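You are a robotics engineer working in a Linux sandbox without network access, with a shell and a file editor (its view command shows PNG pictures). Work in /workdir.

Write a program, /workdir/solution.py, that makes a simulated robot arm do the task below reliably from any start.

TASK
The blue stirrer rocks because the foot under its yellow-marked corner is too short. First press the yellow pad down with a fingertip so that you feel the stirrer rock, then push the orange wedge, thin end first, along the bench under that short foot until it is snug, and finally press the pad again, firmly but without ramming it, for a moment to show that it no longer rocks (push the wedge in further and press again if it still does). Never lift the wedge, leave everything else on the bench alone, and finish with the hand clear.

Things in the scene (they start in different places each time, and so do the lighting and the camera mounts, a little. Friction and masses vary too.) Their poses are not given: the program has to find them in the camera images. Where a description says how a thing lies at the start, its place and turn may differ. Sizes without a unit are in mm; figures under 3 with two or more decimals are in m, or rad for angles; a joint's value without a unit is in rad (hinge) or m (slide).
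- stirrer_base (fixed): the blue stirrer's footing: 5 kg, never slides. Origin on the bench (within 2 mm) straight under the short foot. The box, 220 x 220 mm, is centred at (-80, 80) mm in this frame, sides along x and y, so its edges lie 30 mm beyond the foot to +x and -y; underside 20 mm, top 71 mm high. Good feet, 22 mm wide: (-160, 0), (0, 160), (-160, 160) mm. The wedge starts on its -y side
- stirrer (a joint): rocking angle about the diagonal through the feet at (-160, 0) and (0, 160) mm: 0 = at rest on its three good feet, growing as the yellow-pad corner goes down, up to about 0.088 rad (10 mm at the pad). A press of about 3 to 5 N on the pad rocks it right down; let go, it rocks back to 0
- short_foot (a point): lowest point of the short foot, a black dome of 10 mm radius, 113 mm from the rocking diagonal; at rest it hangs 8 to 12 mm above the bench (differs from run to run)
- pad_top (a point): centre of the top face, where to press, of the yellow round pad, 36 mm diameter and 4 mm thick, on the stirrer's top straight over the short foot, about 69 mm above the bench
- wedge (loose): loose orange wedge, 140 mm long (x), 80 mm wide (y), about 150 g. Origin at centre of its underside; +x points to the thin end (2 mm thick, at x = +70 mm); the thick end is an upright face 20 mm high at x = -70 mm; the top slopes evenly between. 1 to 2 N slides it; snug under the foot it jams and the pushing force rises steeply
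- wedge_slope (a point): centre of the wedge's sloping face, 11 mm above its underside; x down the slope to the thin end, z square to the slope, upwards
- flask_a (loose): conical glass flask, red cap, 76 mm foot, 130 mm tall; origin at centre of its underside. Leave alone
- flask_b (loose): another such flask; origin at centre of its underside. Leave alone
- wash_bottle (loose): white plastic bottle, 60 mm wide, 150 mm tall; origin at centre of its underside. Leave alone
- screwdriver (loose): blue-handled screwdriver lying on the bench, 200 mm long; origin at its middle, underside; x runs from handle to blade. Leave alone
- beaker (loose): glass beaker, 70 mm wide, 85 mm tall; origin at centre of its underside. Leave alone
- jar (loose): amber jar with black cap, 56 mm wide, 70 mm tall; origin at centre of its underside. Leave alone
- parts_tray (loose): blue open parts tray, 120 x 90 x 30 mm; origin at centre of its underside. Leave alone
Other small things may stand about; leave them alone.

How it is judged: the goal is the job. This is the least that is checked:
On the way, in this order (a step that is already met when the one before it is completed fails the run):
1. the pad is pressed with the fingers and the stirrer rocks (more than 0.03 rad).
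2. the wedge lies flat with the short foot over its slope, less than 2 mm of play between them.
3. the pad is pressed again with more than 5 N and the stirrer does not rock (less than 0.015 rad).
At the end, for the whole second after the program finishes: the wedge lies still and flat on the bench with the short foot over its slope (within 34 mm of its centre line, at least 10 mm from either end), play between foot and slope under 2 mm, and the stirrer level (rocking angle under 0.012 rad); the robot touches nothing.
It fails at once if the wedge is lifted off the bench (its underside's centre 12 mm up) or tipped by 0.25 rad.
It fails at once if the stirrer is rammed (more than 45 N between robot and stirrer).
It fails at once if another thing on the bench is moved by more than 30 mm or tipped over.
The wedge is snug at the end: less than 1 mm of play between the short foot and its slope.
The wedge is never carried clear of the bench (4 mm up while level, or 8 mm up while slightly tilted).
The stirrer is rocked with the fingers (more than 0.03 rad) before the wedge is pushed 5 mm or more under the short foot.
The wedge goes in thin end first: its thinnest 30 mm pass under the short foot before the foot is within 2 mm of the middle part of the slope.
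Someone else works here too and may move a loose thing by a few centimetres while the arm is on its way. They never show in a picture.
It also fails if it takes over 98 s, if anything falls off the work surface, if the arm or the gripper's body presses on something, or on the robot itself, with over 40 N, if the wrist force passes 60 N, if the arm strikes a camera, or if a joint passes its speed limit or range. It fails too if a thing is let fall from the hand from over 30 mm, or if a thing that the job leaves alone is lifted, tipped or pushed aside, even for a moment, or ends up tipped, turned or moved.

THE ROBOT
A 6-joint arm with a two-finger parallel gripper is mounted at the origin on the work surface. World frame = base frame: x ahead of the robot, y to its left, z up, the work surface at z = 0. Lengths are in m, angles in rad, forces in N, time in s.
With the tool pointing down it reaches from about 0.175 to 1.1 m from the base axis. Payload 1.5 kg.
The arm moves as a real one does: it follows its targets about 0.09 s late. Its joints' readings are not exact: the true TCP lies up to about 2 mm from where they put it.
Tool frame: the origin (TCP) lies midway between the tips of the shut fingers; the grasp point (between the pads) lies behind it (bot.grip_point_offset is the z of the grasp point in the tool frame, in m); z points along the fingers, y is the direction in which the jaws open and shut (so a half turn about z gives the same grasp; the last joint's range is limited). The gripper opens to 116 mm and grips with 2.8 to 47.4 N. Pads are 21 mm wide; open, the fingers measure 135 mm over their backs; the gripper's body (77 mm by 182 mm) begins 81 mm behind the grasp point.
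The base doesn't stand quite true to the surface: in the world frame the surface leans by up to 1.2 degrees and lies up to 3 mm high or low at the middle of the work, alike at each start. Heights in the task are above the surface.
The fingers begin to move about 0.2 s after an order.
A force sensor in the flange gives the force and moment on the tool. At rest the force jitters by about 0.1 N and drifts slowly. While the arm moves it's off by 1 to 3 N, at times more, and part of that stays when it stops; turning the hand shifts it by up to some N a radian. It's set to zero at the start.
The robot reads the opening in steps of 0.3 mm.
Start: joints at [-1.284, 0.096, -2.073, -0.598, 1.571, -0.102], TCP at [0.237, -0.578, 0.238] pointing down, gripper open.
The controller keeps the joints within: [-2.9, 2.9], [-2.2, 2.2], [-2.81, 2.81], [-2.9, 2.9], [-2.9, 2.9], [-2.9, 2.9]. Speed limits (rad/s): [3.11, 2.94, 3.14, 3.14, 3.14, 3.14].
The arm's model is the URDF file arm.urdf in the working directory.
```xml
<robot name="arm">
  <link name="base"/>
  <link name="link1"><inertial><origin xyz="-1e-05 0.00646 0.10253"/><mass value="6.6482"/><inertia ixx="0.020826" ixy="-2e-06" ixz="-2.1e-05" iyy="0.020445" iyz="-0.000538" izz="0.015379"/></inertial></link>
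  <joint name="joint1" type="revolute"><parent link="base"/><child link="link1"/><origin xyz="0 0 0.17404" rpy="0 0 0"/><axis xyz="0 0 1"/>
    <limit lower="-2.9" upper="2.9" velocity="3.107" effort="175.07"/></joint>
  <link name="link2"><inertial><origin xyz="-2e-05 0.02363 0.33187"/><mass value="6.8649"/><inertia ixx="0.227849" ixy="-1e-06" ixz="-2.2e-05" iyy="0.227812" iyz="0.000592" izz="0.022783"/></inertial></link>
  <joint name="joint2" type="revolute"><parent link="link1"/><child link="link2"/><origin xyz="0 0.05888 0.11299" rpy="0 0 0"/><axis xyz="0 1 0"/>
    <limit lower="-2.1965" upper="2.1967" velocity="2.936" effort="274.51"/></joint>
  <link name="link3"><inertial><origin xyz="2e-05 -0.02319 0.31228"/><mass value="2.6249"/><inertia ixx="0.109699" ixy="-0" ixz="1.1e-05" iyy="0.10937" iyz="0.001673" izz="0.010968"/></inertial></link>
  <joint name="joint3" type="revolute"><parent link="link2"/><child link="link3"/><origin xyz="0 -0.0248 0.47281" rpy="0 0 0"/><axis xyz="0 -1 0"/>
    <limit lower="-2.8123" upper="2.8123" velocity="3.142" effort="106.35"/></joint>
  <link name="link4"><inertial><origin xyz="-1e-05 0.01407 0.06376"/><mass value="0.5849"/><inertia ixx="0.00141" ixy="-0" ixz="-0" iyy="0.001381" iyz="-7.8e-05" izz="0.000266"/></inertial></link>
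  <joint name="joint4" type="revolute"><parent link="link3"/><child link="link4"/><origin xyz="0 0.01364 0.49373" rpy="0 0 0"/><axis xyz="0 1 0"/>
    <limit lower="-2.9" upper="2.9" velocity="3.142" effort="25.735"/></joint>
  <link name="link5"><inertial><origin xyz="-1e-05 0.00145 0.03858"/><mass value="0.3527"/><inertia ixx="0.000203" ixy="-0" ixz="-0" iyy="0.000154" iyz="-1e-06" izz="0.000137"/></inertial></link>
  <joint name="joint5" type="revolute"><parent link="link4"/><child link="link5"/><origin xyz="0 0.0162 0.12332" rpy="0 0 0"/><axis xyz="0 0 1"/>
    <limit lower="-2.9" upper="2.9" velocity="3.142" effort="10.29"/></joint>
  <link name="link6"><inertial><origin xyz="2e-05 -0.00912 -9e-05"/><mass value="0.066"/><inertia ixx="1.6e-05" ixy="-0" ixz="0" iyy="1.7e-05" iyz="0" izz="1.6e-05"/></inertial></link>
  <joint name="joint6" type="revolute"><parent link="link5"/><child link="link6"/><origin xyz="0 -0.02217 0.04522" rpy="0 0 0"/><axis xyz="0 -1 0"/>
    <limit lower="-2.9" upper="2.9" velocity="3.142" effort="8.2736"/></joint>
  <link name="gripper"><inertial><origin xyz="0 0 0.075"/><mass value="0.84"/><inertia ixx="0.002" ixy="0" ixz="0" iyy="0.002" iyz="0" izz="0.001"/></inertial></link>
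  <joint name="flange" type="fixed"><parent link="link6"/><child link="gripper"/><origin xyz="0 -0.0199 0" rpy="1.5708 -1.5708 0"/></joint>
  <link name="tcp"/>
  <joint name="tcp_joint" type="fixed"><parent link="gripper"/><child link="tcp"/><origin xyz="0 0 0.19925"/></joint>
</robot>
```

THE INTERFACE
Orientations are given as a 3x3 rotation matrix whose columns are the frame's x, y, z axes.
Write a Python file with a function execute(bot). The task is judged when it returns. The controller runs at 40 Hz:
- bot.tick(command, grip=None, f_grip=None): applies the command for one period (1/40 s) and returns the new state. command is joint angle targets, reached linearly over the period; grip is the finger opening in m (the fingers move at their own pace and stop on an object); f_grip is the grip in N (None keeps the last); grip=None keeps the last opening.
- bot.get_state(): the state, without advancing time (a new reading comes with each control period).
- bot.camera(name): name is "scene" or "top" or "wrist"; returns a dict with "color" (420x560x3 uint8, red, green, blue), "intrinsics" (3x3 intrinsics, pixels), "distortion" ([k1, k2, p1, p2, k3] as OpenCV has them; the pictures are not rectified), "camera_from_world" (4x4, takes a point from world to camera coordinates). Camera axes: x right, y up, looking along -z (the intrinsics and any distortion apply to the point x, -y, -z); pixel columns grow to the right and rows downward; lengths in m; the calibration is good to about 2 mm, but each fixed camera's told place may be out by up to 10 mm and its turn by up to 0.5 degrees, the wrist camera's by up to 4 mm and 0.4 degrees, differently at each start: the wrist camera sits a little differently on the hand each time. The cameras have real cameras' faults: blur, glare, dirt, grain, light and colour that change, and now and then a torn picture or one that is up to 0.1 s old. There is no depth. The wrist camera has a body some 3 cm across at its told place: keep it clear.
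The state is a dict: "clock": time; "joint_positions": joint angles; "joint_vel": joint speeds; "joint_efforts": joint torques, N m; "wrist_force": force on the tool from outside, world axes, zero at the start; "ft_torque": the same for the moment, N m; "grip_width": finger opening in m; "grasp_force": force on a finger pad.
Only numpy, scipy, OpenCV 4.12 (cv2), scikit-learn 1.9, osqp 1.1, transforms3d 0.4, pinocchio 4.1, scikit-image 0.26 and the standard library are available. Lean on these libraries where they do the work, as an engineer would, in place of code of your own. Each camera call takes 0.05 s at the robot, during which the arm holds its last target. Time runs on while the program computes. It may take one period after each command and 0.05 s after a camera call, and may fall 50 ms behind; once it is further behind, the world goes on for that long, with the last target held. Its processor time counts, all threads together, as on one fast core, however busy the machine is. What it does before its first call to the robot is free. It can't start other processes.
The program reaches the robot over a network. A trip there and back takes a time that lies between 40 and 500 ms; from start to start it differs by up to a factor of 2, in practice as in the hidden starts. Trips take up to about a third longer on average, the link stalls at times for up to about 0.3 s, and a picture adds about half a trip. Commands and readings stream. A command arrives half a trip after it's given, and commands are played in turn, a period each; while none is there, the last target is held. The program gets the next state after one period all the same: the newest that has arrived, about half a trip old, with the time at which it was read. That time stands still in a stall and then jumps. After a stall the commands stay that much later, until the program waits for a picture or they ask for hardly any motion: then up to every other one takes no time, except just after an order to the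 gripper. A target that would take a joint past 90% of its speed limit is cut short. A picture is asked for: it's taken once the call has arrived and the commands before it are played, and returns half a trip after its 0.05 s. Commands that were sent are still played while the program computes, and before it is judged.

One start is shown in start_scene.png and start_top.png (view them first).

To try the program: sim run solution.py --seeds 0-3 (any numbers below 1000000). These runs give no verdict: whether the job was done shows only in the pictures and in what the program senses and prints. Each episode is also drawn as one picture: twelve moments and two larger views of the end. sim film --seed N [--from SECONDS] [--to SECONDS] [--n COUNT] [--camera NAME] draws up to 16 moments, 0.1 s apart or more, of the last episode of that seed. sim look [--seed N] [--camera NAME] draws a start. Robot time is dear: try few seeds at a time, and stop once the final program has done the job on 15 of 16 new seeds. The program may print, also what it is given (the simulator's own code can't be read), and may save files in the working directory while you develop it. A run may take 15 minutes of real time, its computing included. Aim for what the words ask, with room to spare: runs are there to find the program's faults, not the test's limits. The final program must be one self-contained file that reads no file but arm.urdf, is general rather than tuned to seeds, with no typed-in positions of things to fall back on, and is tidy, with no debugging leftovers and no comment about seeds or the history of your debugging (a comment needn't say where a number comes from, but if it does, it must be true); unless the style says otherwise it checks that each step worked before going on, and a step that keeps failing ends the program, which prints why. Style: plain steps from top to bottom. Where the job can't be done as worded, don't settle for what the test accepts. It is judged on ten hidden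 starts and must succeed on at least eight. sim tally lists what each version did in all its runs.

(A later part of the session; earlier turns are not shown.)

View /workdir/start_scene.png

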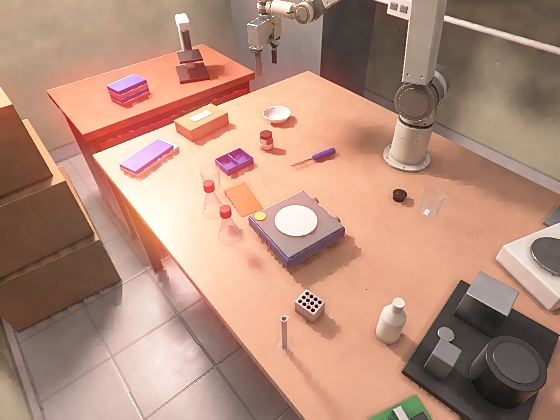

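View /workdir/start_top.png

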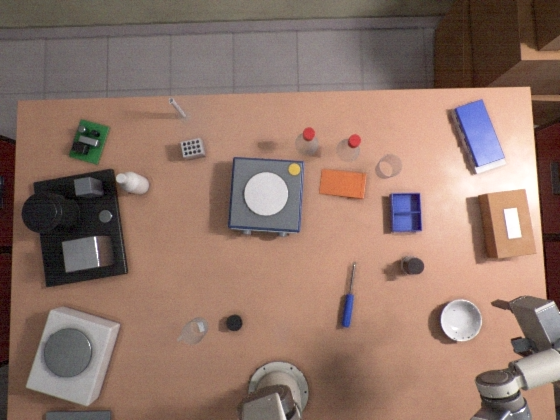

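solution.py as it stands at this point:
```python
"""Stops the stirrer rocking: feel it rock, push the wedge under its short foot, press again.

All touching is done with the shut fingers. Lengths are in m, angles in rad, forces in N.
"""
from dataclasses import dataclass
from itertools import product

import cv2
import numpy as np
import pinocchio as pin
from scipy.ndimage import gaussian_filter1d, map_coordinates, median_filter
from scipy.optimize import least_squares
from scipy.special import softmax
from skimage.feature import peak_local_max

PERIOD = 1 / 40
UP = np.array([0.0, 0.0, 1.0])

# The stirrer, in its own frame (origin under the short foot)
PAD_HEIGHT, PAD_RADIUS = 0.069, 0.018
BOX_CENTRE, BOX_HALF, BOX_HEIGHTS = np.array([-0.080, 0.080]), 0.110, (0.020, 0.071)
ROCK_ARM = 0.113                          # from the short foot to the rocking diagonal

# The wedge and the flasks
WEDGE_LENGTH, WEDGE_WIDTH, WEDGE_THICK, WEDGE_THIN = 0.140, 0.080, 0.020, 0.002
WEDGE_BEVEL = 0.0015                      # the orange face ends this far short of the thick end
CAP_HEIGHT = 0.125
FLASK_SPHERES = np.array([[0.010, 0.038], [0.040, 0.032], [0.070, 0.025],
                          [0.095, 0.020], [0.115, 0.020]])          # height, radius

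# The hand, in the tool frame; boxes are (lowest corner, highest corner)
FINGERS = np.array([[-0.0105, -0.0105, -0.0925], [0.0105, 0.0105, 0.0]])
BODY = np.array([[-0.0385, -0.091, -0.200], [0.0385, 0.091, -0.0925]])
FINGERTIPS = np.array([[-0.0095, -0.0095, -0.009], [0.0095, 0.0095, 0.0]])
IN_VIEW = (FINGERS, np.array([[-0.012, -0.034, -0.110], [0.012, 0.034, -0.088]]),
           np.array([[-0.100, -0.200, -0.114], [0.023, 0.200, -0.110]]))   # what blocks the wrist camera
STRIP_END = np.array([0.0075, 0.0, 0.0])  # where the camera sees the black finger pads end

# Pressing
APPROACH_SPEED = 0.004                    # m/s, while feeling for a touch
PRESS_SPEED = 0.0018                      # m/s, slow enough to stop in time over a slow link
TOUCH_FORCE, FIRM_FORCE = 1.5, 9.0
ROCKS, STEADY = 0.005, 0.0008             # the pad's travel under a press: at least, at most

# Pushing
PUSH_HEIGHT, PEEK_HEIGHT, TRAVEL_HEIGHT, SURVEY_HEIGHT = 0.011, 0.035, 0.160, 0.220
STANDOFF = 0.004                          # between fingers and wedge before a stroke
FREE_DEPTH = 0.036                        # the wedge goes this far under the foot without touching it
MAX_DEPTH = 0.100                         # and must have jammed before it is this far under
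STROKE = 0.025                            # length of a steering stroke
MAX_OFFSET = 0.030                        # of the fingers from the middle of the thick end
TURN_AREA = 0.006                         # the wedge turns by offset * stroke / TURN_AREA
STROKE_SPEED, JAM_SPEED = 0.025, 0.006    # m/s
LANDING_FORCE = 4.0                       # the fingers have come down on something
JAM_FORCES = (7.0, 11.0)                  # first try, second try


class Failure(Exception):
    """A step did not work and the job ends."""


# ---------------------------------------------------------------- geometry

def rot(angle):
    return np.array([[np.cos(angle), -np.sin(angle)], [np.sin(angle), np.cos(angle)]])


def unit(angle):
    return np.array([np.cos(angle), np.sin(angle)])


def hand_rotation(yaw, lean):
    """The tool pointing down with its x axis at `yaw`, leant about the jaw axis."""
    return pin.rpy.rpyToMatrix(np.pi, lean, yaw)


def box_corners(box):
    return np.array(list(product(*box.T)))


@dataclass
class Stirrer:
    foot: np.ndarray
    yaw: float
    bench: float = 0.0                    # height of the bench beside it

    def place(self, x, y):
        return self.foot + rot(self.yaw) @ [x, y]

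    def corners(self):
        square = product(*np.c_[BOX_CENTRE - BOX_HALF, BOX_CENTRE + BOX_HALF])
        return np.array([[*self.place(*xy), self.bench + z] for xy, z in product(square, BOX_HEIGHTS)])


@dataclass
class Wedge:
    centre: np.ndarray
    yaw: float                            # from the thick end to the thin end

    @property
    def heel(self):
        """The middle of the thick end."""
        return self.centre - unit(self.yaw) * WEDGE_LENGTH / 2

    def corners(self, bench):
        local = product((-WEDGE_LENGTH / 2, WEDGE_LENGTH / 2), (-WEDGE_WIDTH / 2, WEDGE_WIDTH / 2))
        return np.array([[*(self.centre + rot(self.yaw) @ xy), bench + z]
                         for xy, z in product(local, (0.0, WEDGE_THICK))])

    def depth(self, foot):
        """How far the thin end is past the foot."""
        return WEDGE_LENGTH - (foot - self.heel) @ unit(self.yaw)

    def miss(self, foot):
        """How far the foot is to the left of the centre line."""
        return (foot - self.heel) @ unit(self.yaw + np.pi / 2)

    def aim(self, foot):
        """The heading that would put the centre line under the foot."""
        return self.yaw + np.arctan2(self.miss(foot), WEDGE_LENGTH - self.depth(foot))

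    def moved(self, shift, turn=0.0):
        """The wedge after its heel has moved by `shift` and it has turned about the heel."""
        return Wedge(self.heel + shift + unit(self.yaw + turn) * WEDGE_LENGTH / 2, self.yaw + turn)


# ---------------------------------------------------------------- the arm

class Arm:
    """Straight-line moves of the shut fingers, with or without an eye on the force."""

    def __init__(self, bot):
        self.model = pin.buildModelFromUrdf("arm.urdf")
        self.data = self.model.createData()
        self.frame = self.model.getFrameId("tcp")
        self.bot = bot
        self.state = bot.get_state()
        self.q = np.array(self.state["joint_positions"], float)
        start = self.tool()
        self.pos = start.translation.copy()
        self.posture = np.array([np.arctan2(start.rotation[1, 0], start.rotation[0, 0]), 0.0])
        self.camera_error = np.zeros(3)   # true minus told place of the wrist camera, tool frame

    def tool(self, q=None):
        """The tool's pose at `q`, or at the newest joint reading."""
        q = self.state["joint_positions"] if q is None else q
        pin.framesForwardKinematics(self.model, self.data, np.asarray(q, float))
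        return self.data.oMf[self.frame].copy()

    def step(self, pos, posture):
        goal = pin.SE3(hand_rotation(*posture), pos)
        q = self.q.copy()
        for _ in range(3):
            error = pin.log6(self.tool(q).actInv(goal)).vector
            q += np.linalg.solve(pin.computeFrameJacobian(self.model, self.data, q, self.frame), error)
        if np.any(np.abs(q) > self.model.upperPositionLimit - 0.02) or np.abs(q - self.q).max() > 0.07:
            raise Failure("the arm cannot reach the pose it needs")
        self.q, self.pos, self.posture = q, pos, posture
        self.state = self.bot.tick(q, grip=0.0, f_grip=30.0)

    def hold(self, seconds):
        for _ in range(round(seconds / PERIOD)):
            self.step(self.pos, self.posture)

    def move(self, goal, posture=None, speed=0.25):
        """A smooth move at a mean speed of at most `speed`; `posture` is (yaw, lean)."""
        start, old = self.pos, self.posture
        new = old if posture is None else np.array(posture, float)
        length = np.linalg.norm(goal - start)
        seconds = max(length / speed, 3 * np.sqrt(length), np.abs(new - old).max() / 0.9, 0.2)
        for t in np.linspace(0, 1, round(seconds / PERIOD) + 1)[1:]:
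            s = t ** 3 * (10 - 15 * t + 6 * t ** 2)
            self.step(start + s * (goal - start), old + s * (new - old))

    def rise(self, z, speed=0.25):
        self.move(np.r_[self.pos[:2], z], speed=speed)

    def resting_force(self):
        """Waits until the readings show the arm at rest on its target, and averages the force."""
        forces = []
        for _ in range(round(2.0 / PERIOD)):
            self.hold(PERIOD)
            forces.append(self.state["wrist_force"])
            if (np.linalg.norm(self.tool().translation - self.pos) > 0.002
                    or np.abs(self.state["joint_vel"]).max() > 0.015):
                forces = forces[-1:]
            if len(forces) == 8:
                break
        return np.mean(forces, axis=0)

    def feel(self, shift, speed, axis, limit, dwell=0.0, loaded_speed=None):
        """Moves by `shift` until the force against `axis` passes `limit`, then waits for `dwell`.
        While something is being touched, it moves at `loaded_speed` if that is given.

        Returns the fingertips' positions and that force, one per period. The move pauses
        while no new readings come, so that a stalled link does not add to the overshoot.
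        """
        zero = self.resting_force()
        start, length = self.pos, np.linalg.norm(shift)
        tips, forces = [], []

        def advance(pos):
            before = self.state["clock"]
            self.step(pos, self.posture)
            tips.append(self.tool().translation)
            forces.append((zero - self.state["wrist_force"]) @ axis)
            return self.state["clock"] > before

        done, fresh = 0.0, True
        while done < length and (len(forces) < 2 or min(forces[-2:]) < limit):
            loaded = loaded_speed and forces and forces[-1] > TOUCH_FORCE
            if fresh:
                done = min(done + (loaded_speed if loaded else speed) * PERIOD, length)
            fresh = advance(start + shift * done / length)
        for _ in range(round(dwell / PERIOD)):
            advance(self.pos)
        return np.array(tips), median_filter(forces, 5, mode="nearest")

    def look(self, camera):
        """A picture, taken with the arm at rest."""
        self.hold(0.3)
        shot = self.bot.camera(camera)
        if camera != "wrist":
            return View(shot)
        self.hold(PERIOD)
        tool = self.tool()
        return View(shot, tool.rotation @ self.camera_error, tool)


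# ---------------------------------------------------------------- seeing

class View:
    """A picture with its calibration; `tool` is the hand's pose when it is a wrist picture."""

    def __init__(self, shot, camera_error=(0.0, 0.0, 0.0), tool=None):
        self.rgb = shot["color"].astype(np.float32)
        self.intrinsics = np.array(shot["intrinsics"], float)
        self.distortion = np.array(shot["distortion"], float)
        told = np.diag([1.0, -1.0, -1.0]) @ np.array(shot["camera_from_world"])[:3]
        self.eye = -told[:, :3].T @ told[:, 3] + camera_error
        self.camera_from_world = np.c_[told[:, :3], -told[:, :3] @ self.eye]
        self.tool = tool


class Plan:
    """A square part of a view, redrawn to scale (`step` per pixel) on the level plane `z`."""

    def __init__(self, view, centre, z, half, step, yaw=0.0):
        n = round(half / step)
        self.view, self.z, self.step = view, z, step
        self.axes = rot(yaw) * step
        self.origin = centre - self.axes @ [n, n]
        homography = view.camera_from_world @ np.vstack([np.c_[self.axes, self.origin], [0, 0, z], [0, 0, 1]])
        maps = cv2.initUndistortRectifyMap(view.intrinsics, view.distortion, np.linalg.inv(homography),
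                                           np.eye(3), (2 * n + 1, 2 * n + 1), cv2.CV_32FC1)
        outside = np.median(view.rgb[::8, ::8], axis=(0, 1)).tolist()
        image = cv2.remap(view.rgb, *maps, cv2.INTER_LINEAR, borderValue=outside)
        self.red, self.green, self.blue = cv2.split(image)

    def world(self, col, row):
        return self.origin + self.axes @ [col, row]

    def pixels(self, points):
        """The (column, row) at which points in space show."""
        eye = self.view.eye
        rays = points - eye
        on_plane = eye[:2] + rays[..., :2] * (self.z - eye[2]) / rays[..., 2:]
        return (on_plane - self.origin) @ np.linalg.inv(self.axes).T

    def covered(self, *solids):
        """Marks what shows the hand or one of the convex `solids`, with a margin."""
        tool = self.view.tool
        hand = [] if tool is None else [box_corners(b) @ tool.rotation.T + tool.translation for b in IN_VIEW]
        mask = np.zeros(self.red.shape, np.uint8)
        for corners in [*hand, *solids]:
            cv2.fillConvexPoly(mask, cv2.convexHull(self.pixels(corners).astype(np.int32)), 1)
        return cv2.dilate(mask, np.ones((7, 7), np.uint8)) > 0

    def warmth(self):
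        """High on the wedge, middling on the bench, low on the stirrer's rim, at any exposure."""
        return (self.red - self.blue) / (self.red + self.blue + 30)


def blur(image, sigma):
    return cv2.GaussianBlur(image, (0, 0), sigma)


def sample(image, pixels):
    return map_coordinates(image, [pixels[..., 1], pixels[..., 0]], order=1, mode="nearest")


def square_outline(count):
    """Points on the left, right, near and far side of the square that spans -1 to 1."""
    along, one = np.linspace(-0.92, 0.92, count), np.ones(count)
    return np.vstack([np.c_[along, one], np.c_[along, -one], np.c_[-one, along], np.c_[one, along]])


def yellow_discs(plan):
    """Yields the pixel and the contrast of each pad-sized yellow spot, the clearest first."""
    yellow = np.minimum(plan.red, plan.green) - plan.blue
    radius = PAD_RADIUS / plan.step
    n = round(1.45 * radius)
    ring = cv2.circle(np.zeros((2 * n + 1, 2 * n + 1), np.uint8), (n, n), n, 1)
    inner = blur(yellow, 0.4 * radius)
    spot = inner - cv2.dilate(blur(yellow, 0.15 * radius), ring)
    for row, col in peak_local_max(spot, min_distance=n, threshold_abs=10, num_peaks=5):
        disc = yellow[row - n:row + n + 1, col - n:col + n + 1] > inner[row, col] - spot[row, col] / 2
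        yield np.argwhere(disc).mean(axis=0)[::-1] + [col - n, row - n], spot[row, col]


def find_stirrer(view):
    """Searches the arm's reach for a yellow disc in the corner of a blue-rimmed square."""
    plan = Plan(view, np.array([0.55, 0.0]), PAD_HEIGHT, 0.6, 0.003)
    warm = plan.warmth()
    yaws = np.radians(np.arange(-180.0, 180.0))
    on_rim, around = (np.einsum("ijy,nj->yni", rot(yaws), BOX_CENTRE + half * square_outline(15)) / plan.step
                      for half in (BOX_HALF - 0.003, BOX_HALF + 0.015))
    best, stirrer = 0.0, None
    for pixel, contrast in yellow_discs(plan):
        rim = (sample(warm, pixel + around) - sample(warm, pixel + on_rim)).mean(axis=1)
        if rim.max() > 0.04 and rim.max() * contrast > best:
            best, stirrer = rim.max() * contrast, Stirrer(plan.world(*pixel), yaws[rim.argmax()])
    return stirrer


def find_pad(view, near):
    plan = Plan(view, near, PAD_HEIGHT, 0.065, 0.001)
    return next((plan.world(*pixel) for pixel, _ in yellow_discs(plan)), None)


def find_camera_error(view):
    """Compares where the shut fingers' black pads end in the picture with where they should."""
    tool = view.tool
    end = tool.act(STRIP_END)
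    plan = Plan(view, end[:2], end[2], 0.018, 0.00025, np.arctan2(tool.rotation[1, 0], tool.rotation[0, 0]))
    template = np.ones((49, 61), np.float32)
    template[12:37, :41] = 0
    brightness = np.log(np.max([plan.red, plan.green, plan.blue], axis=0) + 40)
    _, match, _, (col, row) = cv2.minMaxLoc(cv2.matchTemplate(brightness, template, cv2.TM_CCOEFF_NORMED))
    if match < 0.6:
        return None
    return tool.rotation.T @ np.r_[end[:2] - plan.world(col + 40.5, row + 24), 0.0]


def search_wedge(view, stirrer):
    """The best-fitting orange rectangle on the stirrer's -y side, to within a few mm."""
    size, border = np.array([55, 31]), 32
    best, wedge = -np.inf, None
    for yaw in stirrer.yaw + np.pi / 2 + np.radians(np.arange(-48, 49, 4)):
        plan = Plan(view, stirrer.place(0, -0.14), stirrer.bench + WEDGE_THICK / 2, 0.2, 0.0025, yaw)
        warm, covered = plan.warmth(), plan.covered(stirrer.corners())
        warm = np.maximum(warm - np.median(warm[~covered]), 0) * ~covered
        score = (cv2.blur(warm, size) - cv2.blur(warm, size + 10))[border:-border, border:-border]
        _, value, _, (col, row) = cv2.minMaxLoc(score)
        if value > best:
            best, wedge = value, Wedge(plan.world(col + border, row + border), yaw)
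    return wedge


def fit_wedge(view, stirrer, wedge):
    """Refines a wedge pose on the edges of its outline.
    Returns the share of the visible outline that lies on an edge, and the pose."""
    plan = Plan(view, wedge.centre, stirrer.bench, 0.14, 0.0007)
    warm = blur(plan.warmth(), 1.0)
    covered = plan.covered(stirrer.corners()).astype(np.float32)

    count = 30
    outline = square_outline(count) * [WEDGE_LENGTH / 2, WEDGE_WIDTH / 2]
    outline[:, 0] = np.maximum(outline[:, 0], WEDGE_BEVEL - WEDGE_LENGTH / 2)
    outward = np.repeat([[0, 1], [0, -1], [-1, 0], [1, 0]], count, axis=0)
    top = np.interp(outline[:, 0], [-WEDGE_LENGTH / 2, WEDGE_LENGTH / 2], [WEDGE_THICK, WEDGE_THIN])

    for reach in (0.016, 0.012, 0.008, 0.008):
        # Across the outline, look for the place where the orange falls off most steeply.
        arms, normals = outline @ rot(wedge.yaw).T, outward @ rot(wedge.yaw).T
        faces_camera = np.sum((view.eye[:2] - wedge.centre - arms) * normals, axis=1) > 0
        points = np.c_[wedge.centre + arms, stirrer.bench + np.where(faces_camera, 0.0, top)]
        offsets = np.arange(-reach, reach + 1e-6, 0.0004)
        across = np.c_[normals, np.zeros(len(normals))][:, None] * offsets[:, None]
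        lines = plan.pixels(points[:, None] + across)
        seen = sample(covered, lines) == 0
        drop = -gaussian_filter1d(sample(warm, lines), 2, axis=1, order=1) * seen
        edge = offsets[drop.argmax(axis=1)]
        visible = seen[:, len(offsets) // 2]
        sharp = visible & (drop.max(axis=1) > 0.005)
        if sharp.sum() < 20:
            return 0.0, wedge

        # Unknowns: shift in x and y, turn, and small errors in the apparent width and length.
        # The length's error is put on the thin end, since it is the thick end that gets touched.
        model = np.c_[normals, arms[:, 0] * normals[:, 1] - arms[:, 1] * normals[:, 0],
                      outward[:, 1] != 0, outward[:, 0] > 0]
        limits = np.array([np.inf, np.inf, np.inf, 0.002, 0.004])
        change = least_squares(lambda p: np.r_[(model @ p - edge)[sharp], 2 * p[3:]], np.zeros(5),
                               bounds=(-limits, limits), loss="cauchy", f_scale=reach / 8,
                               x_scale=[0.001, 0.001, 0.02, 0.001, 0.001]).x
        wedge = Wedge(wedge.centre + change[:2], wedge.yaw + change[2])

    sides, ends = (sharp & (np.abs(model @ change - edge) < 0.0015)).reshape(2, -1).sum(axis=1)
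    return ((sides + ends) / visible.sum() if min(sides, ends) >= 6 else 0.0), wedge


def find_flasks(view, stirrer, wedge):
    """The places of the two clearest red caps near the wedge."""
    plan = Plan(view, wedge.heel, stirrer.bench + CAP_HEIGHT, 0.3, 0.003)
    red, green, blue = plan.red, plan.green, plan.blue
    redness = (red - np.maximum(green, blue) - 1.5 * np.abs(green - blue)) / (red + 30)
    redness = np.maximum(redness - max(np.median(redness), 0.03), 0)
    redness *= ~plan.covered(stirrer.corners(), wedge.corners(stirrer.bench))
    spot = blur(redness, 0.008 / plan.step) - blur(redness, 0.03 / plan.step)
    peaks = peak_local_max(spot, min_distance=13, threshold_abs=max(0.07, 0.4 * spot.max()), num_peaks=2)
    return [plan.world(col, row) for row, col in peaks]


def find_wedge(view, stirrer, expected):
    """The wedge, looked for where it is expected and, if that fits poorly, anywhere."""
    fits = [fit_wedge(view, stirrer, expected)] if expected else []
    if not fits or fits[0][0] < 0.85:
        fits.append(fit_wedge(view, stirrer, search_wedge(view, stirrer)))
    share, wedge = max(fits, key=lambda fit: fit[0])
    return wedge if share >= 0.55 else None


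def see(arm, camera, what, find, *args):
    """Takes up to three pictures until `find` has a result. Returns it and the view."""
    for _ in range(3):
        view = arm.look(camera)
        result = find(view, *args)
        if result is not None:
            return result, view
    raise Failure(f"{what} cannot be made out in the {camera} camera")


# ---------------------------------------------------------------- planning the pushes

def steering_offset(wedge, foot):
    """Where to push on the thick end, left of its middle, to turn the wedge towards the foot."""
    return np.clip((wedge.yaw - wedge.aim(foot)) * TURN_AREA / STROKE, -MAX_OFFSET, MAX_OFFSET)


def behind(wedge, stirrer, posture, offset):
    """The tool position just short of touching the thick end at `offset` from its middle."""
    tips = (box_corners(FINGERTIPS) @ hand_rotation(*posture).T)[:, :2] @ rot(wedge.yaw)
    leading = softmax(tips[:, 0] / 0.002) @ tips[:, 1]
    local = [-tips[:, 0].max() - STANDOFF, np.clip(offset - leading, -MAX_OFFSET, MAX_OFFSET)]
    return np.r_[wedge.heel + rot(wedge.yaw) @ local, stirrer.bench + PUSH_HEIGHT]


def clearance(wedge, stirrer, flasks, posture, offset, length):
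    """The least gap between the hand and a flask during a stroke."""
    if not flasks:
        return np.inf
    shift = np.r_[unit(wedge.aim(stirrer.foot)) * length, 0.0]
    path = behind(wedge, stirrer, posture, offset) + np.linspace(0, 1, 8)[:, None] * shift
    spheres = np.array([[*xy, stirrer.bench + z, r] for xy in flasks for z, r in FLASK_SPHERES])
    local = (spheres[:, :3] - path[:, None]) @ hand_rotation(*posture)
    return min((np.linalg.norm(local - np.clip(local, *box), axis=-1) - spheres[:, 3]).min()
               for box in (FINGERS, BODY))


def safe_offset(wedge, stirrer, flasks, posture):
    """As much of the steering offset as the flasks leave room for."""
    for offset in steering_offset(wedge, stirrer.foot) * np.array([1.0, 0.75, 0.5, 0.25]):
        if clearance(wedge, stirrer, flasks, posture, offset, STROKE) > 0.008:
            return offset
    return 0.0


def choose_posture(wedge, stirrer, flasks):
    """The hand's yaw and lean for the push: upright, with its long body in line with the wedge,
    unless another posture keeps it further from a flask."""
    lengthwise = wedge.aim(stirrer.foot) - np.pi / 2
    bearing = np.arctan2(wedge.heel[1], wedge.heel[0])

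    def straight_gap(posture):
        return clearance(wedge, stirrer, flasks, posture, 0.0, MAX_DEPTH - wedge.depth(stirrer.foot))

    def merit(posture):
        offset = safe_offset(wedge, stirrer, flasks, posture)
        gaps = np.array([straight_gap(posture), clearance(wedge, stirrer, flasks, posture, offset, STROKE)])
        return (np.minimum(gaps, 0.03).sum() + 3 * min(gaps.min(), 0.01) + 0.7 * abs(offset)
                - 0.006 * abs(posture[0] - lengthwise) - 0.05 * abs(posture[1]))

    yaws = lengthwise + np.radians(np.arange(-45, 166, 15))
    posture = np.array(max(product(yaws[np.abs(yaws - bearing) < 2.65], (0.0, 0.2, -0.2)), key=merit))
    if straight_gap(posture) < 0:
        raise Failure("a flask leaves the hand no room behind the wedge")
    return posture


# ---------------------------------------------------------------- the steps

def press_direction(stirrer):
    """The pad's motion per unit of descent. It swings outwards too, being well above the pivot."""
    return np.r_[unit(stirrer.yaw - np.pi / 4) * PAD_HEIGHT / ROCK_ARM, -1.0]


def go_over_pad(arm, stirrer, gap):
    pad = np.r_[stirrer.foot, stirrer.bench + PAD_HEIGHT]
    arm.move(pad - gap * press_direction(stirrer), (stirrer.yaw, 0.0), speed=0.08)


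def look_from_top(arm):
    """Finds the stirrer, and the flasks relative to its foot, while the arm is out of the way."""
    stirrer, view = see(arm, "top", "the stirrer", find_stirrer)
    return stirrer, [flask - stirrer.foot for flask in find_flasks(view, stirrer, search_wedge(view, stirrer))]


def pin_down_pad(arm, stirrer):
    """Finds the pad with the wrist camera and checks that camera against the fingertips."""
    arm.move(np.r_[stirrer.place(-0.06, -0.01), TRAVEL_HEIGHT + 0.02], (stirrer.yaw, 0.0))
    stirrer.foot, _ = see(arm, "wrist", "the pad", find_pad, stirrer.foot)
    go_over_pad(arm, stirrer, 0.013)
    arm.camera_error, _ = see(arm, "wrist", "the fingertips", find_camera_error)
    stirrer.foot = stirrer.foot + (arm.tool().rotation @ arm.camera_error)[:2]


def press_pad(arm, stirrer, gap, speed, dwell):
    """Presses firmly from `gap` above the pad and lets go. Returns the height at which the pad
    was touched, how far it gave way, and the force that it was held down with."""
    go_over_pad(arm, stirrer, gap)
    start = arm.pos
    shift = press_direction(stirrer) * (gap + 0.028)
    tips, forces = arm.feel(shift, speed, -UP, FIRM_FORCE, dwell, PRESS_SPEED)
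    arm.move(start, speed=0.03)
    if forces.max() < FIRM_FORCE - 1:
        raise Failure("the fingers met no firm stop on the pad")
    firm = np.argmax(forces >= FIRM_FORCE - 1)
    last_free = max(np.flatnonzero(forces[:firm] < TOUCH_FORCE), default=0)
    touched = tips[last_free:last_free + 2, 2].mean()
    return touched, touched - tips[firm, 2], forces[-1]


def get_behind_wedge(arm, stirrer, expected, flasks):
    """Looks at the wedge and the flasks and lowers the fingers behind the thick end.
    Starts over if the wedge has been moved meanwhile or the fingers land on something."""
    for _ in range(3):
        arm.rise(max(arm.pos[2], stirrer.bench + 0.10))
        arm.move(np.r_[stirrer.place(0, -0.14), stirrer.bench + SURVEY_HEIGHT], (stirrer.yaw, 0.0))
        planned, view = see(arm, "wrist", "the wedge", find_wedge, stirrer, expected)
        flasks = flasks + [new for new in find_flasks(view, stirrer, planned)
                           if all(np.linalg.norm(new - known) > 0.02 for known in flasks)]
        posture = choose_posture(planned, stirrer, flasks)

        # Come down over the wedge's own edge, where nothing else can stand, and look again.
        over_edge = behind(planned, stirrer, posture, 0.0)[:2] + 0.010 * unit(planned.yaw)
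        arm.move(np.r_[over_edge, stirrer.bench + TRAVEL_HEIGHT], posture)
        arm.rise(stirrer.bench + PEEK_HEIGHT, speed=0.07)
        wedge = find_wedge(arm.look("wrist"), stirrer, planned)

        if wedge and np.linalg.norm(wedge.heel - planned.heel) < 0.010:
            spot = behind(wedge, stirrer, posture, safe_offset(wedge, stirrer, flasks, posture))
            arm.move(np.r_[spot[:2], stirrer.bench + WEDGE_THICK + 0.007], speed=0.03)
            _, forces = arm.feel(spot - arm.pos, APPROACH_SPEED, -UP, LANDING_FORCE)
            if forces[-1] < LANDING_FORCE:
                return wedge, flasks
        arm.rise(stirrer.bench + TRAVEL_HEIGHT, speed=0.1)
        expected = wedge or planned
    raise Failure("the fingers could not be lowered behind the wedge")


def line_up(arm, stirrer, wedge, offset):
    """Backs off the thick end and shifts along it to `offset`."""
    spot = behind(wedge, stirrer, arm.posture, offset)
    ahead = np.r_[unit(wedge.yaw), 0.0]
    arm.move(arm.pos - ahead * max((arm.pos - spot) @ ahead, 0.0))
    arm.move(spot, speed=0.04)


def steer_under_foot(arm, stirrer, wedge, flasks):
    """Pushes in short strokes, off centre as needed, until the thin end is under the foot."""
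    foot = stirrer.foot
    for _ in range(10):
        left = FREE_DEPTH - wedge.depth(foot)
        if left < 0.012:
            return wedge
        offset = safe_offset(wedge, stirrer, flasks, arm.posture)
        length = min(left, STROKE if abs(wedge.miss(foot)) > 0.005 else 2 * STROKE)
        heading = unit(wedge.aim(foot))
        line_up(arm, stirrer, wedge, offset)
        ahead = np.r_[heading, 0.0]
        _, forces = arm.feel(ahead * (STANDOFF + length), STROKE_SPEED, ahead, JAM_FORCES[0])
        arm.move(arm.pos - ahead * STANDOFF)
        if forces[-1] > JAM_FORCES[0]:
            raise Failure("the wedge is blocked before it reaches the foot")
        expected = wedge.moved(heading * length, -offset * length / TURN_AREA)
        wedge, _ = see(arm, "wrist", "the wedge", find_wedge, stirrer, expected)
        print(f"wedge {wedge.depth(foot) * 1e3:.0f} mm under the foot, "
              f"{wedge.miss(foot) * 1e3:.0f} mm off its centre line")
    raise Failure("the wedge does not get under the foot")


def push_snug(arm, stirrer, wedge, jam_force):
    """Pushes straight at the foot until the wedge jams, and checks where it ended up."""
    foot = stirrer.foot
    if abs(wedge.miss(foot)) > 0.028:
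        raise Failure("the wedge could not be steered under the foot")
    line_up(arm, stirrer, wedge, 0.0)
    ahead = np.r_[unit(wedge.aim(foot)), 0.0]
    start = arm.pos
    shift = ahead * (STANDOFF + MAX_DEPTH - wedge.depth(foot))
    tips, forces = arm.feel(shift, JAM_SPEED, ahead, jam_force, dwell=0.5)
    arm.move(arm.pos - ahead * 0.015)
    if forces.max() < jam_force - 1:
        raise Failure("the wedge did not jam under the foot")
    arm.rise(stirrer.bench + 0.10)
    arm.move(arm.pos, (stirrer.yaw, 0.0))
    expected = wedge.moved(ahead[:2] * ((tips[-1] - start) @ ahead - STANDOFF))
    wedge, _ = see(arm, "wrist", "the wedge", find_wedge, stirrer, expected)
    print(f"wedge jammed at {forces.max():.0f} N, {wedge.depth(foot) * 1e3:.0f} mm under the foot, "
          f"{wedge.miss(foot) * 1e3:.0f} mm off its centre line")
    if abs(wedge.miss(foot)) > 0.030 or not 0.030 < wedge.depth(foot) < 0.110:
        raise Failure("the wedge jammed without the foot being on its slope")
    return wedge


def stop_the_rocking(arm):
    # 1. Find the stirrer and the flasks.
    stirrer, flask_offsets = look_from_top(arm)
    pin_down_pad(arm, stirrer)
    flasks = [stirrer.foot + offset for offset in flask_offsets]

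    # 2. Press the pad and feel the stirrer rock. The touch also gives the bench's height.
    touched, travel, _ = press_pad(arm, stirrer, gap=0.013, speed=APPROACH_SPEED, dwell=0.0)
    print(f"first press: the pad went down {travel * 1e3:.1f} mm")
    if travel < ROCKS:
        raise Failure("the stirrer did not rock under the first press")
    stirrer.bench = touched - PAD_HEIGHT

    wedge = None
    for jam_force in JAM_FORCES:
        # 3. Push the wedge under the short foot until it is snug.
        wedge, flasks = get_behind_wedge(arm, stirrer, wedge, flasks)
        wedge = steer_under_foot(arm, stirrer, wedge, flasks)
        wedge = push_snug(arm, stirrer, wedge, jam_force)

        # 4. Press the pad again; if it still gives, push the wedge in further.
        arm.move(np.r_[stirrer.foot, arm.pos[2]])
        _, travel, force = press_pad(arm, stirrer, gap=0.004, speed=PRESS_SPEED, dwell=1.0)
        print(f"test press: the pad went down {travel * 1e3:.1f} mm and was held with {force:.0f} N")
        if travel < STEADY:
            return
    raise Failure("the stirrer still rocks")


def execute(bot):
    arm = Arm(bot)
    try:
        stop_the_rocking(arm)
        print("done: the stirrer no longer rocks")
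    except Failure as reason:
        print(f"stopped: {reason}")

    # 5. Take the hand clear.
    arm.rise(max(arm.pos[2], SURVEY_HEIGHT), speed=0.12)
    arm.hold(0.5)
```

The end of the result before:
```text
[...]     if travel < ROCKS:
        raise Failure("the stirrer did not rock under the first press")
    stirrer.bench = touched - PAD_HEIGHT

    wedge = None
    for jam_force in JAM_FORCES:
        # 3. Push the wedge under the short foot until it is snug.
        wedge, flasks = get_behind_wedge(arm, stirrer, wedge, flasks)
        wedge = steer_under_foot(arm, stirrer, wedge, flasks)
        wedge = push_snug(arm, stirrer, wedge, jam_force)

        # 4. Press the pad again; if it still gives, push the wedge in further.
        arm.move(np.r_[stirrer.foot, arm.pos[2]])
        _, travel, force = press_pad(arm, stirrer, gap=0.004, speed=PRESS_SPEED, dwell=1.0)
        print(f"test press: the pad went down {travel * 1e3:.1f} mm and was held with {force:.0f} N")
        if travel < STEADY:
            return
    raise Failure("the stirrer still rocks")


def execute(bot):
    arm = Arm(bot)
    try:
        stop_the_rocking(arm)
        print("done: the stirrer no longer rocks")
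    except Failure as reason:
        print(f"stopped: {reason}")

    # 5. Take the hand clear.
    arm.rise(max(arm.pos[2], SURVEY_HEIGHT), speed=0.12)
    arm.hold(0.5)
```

```bash
cd /workdir; python3 - <<'E'
s=open('solution.py').read()
def rep(a,b):
    global s
    assert s.count(a)==1,a
    s=s.replace(a,b)
s=s.replace('arm.rise(','arm.to_height(').replace('def rise(','def to_height(')
rep('''        if forces[-1] > JAM_FORCES[0]:
            raise Failure("the wedge is blocked before it reaches the foot")
        expected = wedge.moved(heading * length, -offset * length / TURN_AREA)
''','''        expected = wedge.moved(heading * length, -offset * length / TURN_AREA)
''')
rep('''        print(f"wedge {wedge.depth(foot) * 1e3:.0f} mm under the foot, "
              f"{wedge.miss(foot) * 1e3:.0f} mm off its centre line")
''','''        if forces[-1] > JAM_FORCES[0] and FREE_DEPTH - wedge.depth(foot) > left - 0.003:
            raise Failure("the wedge is blocked before it reaches the foot")
''')
rep('''f"{wedge.miss(foot) * 1e3:.0f} mm off its centre line")''','''f"which is {abs(wedge.miss(foot)) * 1e3:.0f} mm off its centre line")''')
rep('''def find_pad(view, near):
''','''def find_pad(view, near):
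    """The place of the clearest yellow disc within a few cm of `near`."""
''')
rep('''    def merit(posture):
''','''    def merit(posture):
        """Rewards room (above all the first 10 mm) and freedom to steer; turn and lean cost a little."""
''')
open('solution.py','w').write(s)
E
sim run solution.py --seeds 2000-2003; sim film --seed 2000 --camera top --n 2
```

```text
seed 2000: ran (60.18 s)
  peaks (forces smoothed over 0.04 s; joint_speed as a share of its limit): {'wrist_N': 20.28, 'joint_speed': 0.33}
  printed:
    first press: the pad went down 9.6 mm
    wedge jammed at 9 N, 84 mm under the foot, which is 2 mm off its centre line
    test press: the pad went down 0.2 mm and was held with 17 N
    done: the stirrer no longer rocks
seed 2001: ran (63.19 s, 0.32 s of it while the program computed)
  peaks (forces smoothed over 0.04 s; joint_speed as a share of its limit): {'wrist_N': 21.1, 'joint_speed': 0.54}
  printed:
    first press: the pad went down 9.5 mm
    wedge jammed at 9 N, 86 mm under the foot, which is 0 mm off its centre line
    test press: the pad went down 0.2 mm and was held with 17 N
    done: the stirrer no longer rocks
seed 2002: ran (61.39 s, 0.29 s of it while the program computed)
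  peaks (forces smoothed over 0.04 s; joint_speed as a share of its limit): {'wrist_N': 24.51, 'joint_speed': 0.31}
  printed:
    first press: the pad went down 9.7 mm
    wedge jammed at 11 N, 65 mm under the foot, which is 1 mm off its centre line
    test press: the pad went down 0.2 mm and was held with 18 N
    done: the stirrer no longer rocks
seed 2003: ran (59.68 s, 0.32 s of it while the program computed)
  peaks (forces smoothed over 0.04 s; joint_speed as a share of its limit): {'wrist_N': 20.18, 'joint_speed': 0.31}
  printed:
    first press: the pad went down 9.6 mm
    wedge jammed at 9 N, 62 mm under the foot, which is 3 mm off its centre line
    test press: the pad went down 0.2 mm and was held with 17 N
    done: the stirrer no longer rocks
seed 2000 drawn, picture: /workdir/pics/film_22_2000.png
seed 2001 drawn, picture: /workdir/pics/film_22_2001.png
seed 2002 drawn, picture: /workdir/pics/film_22_2002.png
seed 2003 drawn, picture: /workdir/pics/film_22_2003.png
4 run
picture: /workdir/pics/part_0_2000.png
```

View /workdir/pics/part_0_2000.png

View /workdir/pics/film_22_2001.png

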